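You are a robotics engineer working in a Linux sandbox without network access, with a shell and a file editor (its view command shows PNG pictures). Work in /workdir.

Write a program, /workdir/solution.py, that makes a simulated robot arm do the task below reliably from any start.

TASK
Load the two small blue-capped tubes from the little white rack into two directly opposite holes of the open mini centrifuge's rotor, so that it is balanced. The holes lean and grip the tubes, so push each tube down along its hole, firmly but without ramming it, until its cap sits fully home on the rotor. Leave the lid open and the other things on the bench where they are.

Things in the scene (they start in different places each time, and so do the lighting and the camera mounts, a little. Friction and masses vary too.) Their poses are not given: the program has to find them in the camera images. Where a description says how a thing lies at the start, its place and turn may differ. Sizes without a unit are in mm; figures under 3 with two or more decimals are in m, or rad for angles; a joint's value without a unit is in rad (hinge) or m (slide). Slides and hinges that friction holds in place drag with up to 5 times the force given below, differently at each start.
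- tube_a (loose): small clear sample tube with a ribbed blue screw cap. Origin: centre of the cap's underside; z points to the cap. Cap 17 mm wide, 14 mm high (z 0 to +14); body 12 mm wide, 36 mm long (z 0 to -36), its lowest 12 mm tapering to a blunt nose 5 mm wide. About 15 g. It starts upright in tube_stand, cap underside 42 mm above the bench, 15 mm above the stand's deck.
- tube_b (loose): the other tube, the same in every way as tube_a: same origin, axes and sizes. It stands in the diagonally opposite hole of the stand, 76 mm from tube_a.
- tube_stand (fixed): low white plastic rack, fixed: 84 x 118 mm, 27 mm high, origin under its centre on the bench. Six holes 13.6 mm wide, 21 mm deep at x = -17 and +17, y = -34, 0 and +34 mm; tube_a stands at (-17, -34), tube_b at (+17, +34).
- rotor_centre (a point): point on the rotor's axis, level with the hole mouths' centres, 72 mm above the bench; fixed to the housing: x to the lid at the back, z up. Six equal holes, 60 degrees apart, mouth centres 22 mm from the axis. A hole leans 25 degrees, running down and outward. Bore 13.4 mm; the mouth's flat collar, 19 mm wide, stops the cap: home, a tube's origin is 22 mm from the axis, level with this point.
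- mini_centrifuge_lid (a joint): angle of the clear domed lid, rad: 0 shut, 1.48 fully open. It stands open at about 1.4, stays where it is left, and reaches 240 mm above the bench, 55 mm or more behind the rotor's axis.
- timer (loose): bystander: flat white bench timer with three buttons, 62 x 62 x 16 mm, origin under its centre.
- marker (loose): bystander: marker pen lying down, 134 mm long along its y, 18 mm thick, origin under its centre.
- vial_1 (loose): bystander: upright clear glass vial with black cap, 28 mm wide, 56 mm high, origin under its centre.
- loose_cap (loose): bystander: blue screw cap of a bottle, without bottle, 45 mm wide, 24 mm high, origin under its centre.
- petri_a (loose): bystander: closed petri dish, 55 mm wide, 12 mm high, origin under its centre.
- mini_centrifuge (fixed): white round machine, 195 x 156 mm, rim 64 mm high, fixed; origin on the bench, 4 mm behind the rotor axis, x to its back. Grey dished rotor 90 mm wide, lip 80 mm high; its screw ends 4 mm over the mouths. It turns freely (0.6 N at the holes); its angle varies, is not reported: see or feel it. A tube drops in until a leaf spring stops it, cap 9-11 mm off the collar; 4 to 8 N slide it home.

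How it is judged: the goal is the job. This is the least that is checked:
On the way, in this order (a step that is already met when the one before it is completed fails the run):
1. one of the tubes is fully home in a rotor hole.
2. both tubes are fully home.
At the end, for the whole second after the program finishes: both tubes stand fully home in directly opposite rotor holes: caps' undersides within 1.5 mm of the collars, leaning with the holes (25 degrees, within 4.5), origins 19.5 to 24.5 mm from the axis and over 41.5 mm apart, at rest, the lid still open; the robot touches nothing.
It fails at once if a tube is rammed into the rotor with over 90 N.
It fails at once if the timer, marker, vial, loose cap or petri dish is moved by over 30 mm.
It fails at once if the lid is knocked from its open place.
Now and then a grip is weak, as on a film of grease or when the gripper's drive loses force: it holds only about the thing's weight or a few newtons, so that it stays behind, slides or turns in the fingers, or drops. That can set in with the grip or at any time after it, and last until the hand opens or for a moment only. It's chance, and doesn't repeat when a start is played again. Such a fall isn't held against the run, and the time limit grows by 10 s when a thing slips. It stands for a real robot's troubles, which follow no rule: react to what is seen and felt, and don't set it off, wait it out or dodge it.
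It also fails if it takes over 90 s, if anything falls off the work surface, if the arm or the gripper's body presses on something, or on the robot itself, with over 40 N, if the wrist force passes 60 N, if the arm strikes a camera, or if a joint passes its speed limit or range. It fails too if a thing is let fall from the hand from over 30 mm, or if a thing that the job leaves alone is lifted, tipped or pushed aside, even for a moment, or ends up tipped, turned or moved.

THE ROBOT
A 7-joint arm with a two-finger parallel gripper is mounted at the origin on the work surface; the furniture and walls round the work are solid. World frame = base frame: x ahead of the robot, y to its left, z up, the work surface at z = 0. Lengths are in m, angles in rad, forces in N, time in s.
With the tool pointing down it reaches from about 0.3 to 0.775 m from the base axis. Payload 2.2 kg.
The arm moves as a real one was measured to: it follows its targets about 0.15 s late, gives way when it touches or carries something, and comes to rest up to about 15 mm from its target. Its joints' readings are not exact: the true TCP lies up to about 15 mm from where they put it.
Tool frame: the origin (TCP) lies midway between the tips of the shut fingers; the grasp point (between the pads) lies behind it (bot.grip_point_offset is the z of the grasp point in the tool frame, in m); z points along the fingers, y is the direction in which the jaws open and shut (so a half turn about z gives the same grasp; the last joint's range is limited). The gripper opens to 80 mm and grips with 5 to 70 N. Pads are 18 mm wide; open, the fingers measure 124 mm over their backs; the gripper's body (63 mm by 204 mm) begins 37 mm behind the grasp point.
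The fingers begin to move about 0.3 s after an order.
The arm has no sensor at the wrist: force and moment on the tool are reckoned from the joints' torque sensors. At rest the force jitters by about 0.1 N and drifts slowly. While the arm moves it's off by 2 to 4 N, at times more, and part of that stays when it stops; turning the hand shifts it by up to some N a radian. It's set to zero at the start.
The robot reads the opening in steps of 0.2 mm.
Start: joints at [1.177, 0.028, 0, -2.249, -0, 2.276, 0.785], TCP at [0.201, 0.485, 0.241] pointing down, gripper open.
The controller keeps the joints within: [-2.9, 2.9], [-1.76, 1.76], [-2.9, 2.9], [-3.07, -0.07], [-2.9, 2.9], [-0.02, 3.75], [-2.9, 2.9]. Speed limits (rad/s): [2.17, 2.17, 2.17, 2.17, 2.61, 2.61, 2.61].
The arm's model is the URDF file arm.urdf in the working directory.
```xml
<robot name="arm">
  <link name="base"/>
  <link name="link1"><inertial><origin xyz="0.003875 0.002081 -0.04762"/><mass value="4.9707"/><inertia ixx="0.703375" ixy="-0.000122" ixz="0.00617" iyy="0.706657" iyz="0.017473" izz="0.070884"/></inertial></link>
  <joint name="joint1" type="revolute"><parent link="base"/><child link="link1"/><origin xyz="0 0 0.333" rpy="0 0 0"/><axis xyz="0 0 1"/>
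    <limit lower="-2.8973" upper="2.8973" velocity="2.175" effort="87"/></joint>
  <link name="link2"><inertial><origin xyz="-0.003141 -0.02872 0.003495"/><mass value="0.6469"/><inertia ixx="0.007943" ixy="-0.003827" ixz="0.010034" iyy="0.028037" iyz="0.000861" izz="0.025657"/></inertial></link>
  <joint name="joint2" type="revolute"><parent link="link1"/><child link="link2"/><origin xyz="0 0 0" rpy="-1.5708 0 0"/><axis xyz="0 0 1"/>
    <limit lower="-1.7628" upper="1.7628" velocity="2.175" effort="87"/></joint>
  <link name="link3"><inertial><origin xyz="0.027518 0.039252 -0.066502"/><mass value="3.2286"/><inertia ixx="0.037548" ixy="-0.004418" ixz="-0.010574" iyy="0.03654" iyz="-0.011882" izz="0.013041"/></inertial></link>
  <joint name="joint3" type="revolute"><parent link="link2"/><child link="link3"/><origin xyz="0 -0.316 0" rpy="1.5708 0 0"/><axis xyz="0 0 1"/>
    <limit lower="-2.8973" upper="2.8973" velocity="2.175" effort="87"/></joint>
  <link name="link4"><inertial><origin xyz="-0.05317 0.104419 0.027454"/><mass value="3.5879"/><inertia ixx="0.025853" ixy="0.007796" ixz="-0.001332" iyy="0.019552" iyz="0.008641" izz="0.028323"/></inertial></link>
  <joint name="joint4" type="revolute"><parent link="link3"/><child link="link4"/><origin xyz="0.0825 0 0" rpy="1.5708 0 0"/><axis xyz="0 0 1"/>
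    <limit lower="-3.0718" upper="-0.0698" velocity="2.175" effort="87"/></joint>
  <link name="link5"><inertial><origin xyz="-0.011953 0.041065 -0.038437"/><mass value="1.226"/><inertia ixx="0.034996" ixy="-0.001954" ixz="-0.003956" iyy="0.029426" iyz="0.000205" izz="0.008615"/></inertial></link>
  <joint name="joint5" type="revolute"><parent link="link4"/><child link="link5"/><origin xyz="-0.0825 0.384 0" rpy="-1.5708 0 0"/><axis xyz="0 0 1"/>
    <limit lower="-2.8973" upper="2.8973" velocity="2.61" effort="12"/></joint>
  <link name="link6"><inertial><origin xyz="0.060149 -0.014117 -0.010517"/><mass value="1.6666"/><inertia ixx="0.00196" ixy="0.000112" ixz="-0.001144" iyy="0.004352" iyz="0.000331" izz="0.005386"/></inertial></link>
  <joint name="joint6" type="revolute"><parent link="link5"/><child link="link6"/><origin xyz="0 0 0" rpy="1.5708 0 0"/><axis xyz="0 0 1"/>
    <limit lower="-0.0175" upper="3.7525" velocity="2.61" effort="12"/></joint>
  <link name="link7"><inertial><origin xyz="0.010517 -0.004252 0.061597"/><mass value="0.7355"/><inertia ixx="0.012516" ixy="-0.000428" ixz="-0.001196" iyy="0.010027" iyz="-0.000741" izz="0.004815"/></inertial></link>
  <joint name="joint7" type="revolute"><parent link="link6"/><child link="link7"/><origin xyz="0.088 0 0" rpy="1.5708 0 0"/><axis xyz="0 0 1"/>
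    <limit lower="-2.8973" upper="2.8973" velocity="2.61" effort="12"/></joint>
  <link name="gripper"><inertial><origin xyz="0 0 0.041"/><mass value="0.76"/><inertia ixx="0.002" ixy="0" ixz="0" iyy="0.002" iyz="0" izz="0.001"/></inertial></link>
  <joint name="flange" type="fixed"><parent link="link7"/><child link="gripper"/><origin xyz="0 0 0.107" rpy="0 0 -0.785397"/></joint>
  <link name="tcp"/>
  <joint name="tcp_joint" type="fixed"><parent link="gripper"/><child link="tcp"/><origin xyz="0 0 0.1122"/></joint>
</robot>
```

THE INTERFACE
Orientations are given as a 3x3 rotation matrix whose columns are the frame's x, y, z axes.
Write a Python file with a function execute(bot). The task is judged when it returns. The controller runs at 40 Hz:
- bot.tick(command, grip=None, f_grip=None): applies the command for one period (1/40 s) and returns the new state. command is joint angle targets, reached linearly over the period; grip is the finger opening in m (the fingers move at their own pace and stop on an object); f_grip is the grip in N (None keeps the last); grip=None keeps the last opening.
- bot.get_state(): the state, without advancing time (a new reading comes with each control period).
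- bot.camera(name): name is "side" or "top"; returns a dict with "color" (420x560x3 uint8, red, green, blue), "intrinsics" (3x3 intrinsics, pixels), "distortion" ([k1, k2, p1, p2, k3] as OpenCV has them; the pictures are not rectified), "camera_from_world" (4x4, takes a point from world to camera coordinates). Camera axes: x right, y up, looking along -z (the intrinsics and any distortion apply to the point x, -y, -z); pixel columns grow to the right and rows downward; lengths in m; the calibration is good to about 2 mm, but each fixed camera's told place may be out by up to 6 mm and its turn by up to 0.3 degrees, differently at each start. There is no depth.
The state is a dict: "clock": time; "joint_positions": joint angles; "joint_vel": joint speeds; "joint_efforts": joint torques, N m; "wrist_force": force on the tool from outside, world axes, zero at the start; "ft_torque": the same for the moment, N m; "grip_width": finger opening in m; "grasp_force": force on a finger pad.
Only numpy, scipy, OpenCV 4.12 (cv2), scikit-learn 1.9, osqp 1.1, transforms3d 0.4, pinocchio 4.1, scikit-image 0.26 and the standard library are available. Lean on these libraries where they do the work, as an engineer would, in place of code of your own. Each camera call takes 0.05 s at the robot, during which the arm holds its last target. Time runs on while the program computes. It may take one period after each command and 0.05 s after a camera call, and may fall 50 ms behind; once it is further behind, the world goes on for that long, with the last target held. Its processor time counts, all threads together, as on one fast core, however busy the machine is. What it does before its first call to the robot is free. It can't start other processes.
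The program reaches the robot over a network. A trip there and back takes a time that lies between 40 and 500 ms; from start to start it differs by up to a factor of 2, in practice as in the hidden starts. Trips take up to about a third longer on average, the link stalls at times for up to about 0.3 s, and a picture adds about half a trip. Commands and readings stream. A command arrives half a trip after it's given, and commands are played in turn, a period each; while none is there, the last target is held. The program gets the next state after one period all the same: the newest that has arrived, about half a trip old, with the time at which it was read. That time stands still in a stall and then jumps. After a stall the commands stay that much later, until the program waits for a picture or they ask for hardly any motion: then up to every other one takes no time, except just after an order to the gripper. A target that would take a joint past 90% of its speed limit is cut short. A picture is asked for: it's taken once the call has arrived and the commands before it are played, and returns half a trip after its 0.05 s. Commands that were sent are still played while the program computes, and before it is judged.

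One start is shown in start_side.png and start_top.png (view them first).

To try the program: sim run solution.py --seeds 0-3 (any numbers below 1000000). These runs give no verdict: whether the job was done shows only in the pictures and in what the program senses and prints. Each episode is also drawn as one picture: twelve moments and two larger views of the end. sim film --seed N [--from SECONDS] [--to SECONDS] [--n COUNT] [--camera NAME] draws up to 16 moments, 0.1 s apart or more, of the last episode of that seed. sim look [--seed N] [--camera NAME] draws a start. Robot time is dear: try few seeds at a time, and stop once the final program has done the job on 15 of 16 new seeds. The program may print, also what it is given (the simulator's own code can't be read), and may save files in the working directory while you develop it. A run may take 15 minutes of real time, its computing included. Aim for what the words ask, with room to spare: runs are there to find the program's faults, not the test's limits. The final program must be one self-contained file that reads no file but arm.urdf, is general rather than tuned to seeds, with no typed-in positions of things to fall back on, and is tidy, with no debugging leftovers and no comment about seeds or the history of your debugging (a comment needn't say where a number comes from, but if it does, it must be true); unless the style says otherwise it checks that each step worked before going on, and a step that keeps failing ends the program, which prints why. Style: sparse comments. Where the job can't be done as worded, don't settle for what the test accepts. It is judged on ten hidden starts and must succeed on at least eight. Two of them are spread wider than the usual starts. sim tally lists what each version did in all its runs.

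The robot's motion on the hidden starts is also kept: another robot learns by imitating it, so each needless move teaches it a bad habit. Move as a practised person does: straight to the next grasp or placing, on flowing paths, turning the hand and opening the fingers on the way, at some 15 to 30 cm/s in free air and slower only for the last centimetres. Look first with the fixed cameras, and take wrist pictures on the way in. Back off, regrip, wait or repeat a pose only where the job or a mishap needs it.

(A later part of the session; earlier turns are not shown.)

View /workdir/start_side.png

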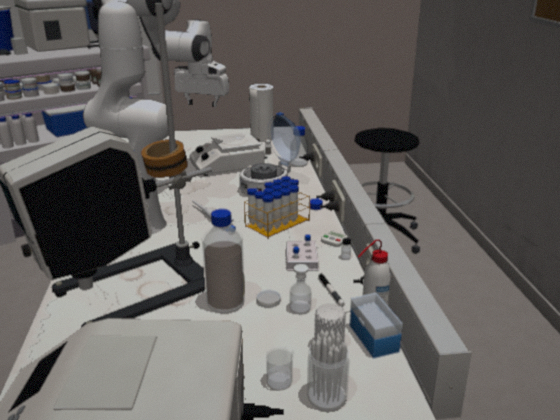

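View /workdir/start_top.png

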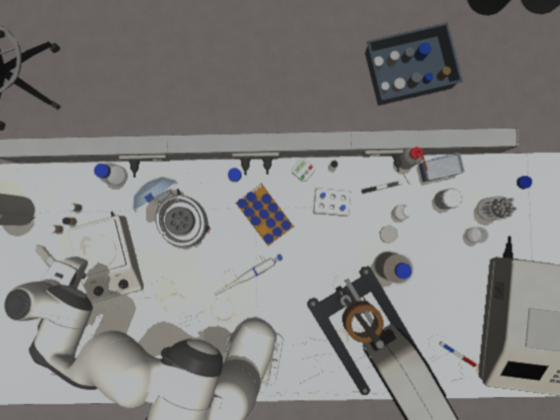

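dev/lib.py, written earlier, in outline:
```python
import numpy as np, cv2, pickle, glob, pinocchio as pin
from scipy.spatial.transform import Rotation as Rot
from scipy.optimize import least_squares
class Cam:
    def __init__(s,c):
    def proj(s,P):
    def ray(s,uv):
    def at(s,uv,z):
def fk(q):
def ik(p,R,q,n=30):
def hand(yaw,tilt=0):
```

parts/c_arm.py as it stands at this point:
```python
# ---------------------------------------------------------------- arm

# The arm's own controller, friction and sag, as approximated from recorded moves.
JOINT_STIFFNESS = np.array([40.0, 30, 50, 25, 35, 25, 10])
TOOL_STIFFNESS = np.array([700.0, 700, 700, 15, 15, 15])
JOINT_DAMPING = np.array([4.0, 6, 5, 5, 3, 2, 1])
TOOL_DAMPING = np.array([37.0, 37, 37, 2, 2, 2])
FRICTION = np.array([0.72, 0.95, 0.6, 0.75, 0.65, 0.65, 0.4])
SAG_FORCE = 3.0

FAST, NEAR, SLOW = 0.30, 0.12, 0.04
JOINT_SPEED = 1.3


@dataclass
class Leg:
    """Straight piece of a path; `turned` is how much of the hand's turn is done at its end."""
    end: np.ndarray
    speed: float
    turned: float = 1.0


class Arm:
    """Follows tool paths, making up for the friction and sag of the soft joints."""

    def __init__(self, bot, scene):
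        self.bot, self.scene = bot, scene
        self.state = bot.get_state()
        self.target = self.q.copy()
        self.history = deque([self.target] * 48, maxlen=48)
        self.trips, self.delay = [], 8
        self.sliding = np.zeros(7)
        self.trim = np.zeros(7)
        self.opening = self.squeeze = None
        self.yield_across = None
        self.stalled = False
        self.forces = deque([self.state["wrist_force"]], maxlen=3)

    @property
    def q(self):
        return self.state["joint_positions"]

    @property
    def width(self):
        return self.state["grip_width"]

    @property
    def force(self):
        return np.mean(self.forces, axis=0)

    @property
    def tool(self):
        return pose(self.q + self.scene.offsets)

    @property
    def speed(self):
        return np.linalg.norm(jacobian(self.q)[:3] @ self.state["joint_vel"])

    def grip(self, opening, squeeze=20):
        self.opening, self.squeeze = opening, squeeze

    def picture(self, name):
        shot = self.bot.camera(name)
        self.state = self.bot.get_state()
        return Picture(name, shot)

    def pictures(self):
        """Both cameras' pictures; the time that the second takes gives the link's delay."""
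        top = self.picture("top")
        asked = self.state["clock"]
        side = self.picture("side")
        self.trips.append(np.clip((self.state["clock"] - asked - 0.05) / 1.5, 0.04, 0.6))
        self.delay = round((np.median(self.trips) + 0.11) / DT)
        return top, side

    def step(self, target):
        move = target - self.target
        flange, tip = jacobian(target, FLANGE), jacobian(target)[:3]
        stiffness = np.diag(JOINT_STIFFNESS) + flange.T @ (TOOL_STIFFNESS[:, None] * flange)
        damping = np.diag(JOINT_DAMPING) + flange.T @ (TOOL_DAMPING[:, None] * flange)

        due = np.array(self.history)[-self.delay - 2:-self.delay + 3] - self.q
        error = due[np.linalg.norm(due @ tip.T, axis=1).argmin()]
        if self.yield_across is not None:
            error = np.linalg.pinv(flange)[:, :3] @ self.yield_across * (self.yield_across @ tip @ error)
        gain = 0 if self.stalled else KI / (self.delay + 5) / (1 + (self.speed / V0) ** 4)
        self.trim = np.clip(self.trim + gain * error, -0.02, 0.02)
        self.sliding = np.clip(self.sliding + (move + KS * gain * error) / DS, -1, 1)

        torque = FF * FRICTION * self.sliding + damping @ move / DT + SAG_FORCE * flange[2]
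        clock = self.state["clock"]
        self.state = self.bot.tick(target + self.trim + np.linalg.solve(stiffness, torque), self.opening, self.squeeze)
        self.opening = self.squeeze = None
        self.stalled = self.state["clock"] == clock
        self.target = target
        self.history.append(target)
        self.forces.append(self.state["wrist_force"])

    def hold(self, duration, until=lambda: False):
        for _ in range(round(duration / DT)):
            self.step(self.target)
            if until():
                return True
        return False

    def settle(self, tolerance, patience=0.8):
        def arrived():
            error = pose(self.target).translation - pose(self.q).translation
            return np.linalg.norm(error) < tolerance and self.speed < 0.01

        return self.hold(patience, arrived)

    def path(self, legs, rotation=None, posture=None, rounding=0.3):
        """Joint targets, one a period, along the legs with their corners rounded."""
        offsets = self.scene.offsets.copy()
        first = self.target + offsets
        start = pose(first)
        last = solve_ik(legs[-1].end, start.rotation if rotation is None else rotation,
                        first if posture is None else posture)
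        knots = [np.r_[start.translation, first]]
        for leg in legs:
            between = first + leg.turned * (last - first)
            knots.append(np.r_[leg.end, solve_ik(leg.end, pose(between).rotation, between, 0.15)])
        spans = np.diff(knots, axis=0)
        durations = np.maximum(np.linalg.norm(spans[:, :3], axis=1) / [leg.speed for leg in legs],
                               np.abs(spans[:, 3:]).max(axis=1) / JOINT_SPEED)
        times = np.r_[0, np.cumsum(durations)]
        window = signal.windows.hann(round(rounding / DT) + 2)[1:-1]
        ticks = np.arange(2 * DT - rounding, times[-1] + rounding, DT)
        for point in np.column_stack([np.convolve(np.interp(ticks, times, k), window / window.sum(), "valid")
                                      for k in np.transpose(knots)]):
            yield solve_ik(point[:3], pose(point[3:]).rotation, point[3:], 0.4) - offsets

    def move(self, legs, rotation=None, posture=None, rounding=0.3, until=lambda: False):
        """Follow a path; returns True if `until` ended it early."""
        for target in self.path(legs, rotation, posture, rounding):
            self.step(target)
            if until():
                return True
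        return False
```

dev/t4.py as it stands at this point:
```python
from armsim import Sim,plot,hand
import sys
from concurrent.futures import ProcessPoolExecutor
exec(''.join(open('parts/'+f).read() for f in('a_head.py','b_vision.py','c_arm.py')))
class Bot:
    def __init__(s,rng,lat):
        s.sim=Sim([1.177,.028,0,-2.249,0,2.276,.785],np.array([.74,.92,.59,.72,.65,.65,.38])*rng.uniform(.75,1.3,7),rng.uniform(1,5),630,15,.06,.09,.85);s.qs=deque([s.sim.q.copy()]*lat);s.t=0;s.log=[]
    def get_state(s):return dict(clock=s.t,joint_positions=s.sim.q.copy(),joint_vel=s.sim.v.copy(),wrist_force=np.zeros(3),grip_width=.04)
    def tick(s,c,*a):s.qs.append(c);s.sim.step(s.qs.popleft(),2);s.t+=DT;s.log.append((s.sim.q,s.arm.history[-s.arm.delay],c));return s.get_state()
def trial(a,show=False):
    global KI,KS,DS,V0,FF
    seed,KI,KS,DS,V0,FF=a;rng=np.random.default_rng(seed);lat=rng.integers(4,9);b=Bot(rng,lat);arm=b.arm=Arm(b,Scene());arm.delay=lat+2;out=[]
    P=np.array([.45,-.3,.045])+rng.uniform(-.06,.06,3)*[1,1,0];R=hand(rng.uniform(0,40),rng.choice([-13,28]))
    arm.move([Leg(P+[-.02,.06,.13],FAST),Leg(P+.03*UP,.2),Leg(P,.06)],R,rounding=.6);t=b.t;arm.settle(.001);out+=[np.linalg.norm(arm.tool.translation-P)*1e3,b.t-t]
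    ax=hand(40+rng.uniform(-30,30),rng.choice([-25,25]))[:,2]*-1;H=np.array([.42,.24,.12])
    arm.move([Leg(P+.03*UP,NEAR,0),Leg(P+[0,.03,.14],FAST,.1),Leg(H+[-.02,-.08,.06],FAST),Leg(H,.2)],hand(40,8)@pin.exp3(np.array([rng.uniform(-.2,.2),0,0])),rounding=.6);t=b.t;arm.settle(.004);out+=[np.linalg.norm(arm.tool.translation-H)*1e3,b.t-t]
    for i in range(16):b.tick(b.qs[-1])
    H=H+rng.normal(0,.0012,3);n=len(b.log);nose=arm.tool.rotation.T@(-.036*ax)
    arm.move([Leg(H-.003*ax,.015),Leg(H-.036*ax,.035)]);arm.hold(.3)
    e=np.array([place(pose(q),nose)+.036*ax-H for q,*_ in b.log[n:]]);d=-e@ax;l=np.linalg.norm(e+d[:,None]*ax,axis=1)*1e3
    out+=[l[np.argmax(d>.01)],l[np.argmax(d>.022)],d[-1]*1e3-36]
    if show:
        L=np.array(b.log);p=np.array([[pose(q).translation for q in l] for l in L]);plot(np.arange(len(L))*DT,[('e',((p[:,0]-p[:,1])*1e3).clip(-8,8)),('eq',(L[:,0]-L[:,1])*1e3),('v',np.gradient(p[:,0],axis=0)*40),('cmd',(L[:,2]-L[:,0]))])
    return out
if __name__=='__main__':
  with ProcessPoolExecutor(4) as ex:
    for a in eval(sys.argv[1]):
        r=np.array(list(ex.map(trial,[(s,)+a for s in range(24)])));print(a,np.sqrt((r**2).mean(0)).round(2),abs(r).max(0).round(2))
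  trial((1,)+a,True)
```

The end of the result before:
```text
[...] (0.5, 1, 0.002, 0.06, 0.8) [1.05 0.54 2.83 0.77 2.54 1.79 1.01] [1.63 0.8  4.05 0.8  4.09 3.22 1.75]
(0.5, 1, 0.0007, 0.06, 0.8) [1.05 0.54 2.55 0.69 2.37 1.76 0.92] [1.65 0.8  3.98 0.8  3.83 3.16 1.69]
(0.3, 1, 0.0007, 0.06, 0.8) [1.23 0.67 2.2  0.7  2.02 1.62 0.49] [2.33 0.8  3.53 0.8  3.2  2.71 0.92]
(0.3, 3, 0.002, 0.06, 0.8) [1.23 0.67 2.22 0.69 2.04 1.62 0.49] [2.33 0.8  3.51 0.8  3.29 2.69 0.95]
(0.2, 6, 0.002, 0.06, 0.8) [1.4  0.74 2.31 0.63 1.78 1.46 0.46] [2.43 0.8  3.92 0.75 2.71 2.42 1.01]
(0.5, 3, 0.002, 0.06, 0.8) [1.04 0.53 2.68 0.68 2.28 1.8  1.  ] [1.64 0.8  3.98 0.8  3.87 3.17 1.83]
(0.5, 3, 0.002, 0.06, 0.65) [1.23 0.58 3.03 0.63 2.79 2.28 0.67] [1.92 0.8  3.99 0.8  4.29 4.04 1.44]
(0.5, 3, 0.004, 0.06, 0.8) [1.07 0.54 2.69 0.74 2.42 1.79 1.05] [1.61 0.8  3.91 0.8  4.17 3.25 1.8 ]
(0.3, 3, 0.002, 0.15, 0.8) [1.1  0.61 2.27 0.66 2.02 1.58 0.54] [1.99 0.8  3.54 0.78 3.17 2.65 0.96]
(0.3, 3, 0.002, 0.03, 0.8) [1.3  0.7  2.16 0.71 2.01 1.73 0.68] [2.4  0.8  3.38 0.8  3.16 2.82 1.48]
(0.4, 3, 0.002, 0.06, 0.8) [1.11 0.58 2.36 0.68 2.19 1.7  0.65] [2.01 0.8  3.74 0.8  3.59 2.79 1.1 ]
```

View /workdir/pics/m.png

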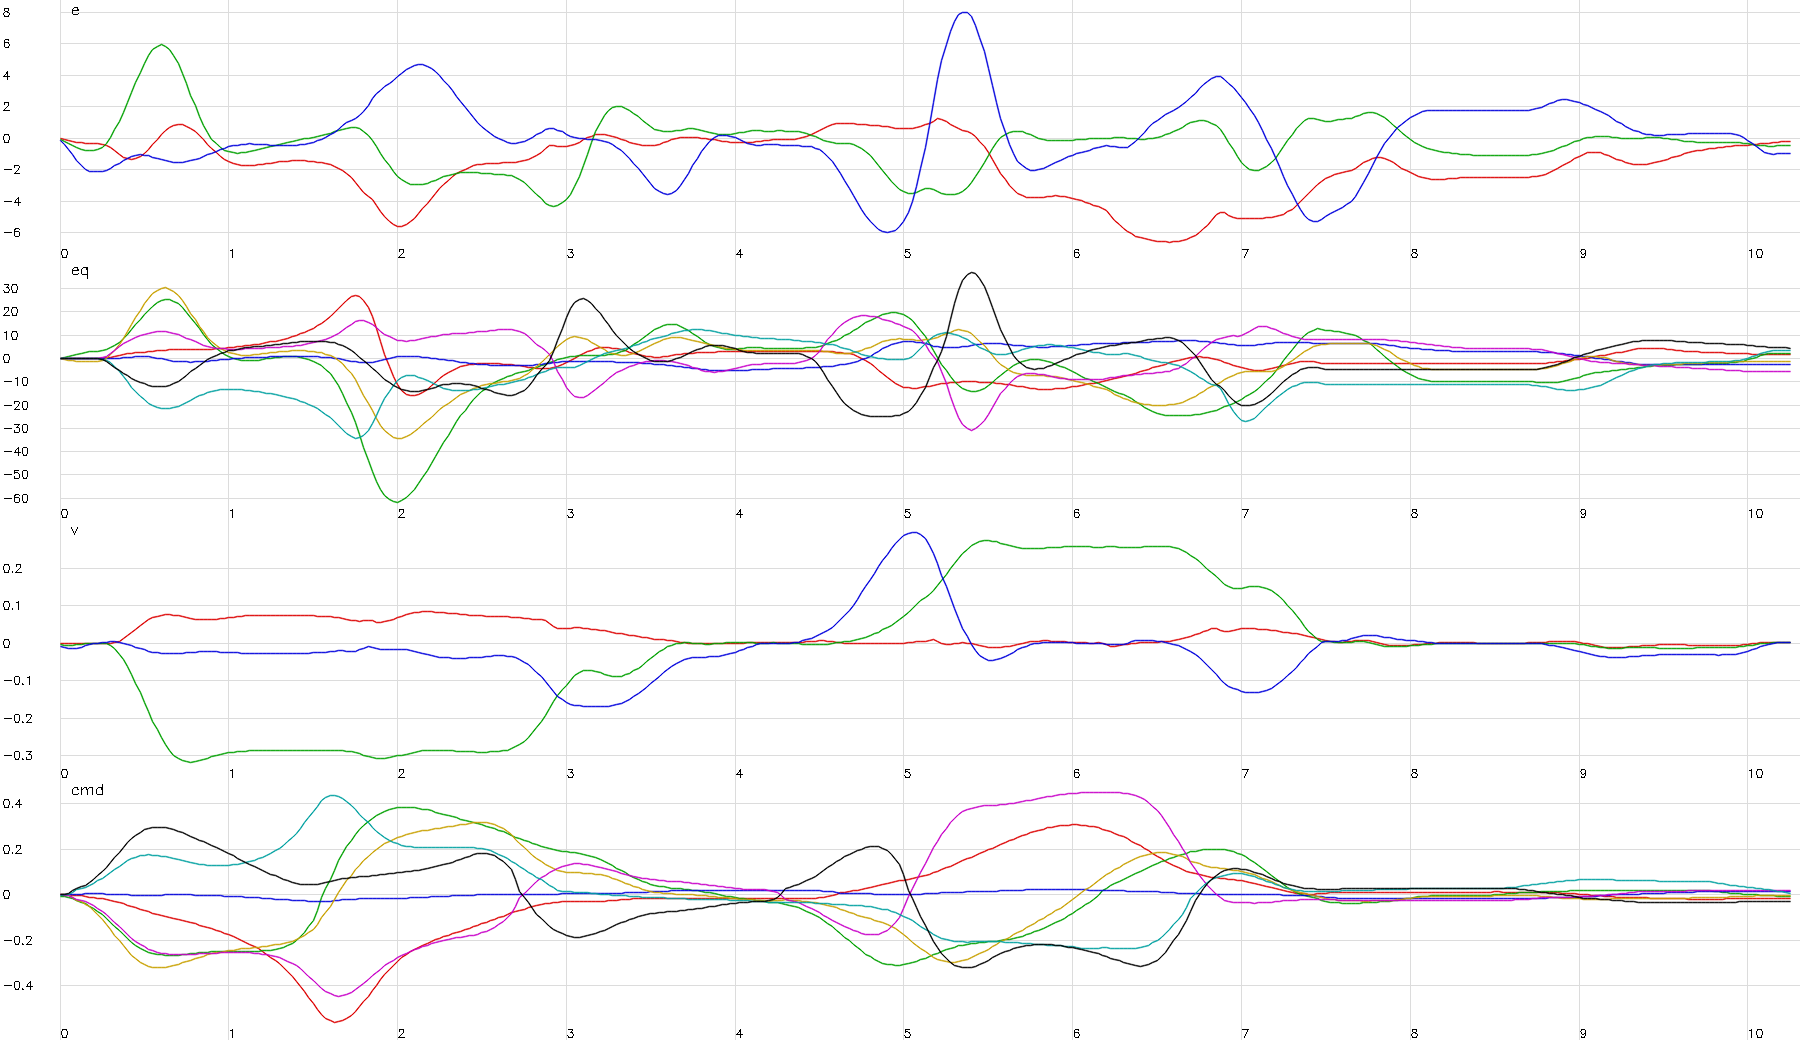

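```bash
cd /workdir; python3 - <<'E'
s=open('parts/c_arm.py').read()
s=s.replace("        torque = FF * FRICTION * self.sliding + damping @ move / DT + SAG_FORCE * flange[2]\n",'''        acceleration = np.clip((target - 2 * self.history[-1] + self.history[-2]) / DT**2, -4, 4)
        torque = (FF * FRICTION * self.sliding + damping @ move / DT + SAG_FORCE * flange[2]
                  + FA * (pin.crba(MODEL, DATA, target) + ROTOR_INERTIA * np.eye(7)) @ acceleration)
''').replace("SAG_FORCE = 3.0","SAG_FORCE, MOTOR_INERTIA = 3.0, 0.09").replace("ROTOR_INERTIA","MOTOR_INERTIA")
open('parts/c_arm.py','w').write(s)
s=open('dev/t4.py').read().replace("V0,FF","V0,FF,FA").replace("Leg(H+[-.02,-.08,.06],FAST),Leg(H,.2)","Leg(H+[-.02,-.08,.06],FAST),Leg(H+.02*ax,.2),Leg(H,.05)").replace("Leg(H-.003*ax,.015),Leg(H-.036*ax,.035)","Leg(H-.007*ax,.025),Leg(H-.036*ax,.03)").replace("d>.01)","d>.014)").replace("d>.022","d>.026")
open('dev/t4.py','w').write(s)
E
python3 -c "
import sys;sys.path.insert(0,'dev')
from lib import *
H=pin.crba(M,D,np.ones(7));print(abs(H-H.T).max())"
OMP_NUM_THREADS=1 python3 dev/t4.py "[(0,0,.002,.1,1,1),(0,0,.002,.1,.85,1),(.5,1,.002,.06,1,1),(.5,1,.002,.06,1,0),(.5,1,.002,.06,.85,1),(.5,1,.0007,.06,.85,1),(.3,1,.0007,.06,.85,1),(.3,1,.002,.06,.85,1),(.5,1,.002,.15,.85,1),(.7,1,.002,.15,.85,1),(.7,.5,.002,.15,.85,1),(.5,1,.002,.5,.85,1),(.5,1,.001,.15,.9,1)]"
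```

```text
0.0
(0, 0, 0.002, 0.1, 1, 1) [1.82 0.73 1.9  0.06 1.17 1.15 1.42] [3.02 0.8  2.85 0.1  2.45 2.47 2.61]
(0, 0, 0.002, 0.1, 0.85, 1) [2.16 0.8  2.23 0.06 1.46 1.44 1.5 ] [3.21 0.8  3.35 0.1  2.96 2.97 2.66]
(0.5, 1, 0.002, 0.06, 1, 1) [0.85 0.34 1.09 0.06 0.32 0.3  0.29] [0.99 0.65 2.4  0.13 0.75 0.63 0.69]
(0.5, 1, 0.002, 0.06, 1, 0) [1.16 0.59 2.12 0.09 1.25 0.61 0.82] [1.88 0.8  3.9  0.28 2.08 1.11 1.35]
(0.5, 1, 0.002, 0.06, 0.85, 1) [0.92 0.45 1.37 0.06 0.28 0.35 0.27] [1.   0.7  2.29 0.1  0.64 0.7  0.7 ]
(0.5, 1, 0.0007, 0.06, 0.85, 1) [0.92 0.44 1.34 0.05 0.27 0.34 0.28] [1.   0.7  2.23 0.08 0.7  0.93 0.73]
(0.3, 1, 0.0007, 0.06, 0.85, 1) [1.06 0.59 1.39 0.05 0.53 0.29 0.39] [1.37 0.8  2.25 0.1  1.62 0.89 0.65]
(0.3, 1, 0.002, 0.06, 0.85, 1) [1.05 0.59 1.4  0.06 0.51 0.28 0.42] [1.37 0.8  2.08 0.1  1.59 0.8  0.65]
(0.5, 1, 0.002, 0.15, 0.85, 1) [0.92 0.36 1.32 0.06 0.48 0.37 0.21] [1.   0.68 2.78 0.1  1.54 0.94 0.58]
(0.7, 1, 0.002, 0.15, 0.85, 1) [0.9  0.25 1.4  0.06 0.49 0.35 0.16] [0.99 0.6  2.82 0.1  1.17 0.86 0.46]
(0.7, 0.5, 0.002, 0.15, 0.85, 1) [0.9  0.25 1.39 0.06 0.5  0.39 0.21] [1.   0.6  2.84 0.13 1.36 0.96 0.63]
(0.5, 1, 0.002, 0.5, 0.85, 1) [0.96 0.31 2.74 0.06 0.31 0.25 0.43] [1.95 0.8  3.72 0.1  0.82 0.77 0.81]
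(0.5, 1, 0.001, 0.15, 0.9, 1) [0.9  0.32 1.2  0.05 0.44 0.33 0.19] [1.   0.63 2.47 0.1  1.34 0.95 0.55]
```

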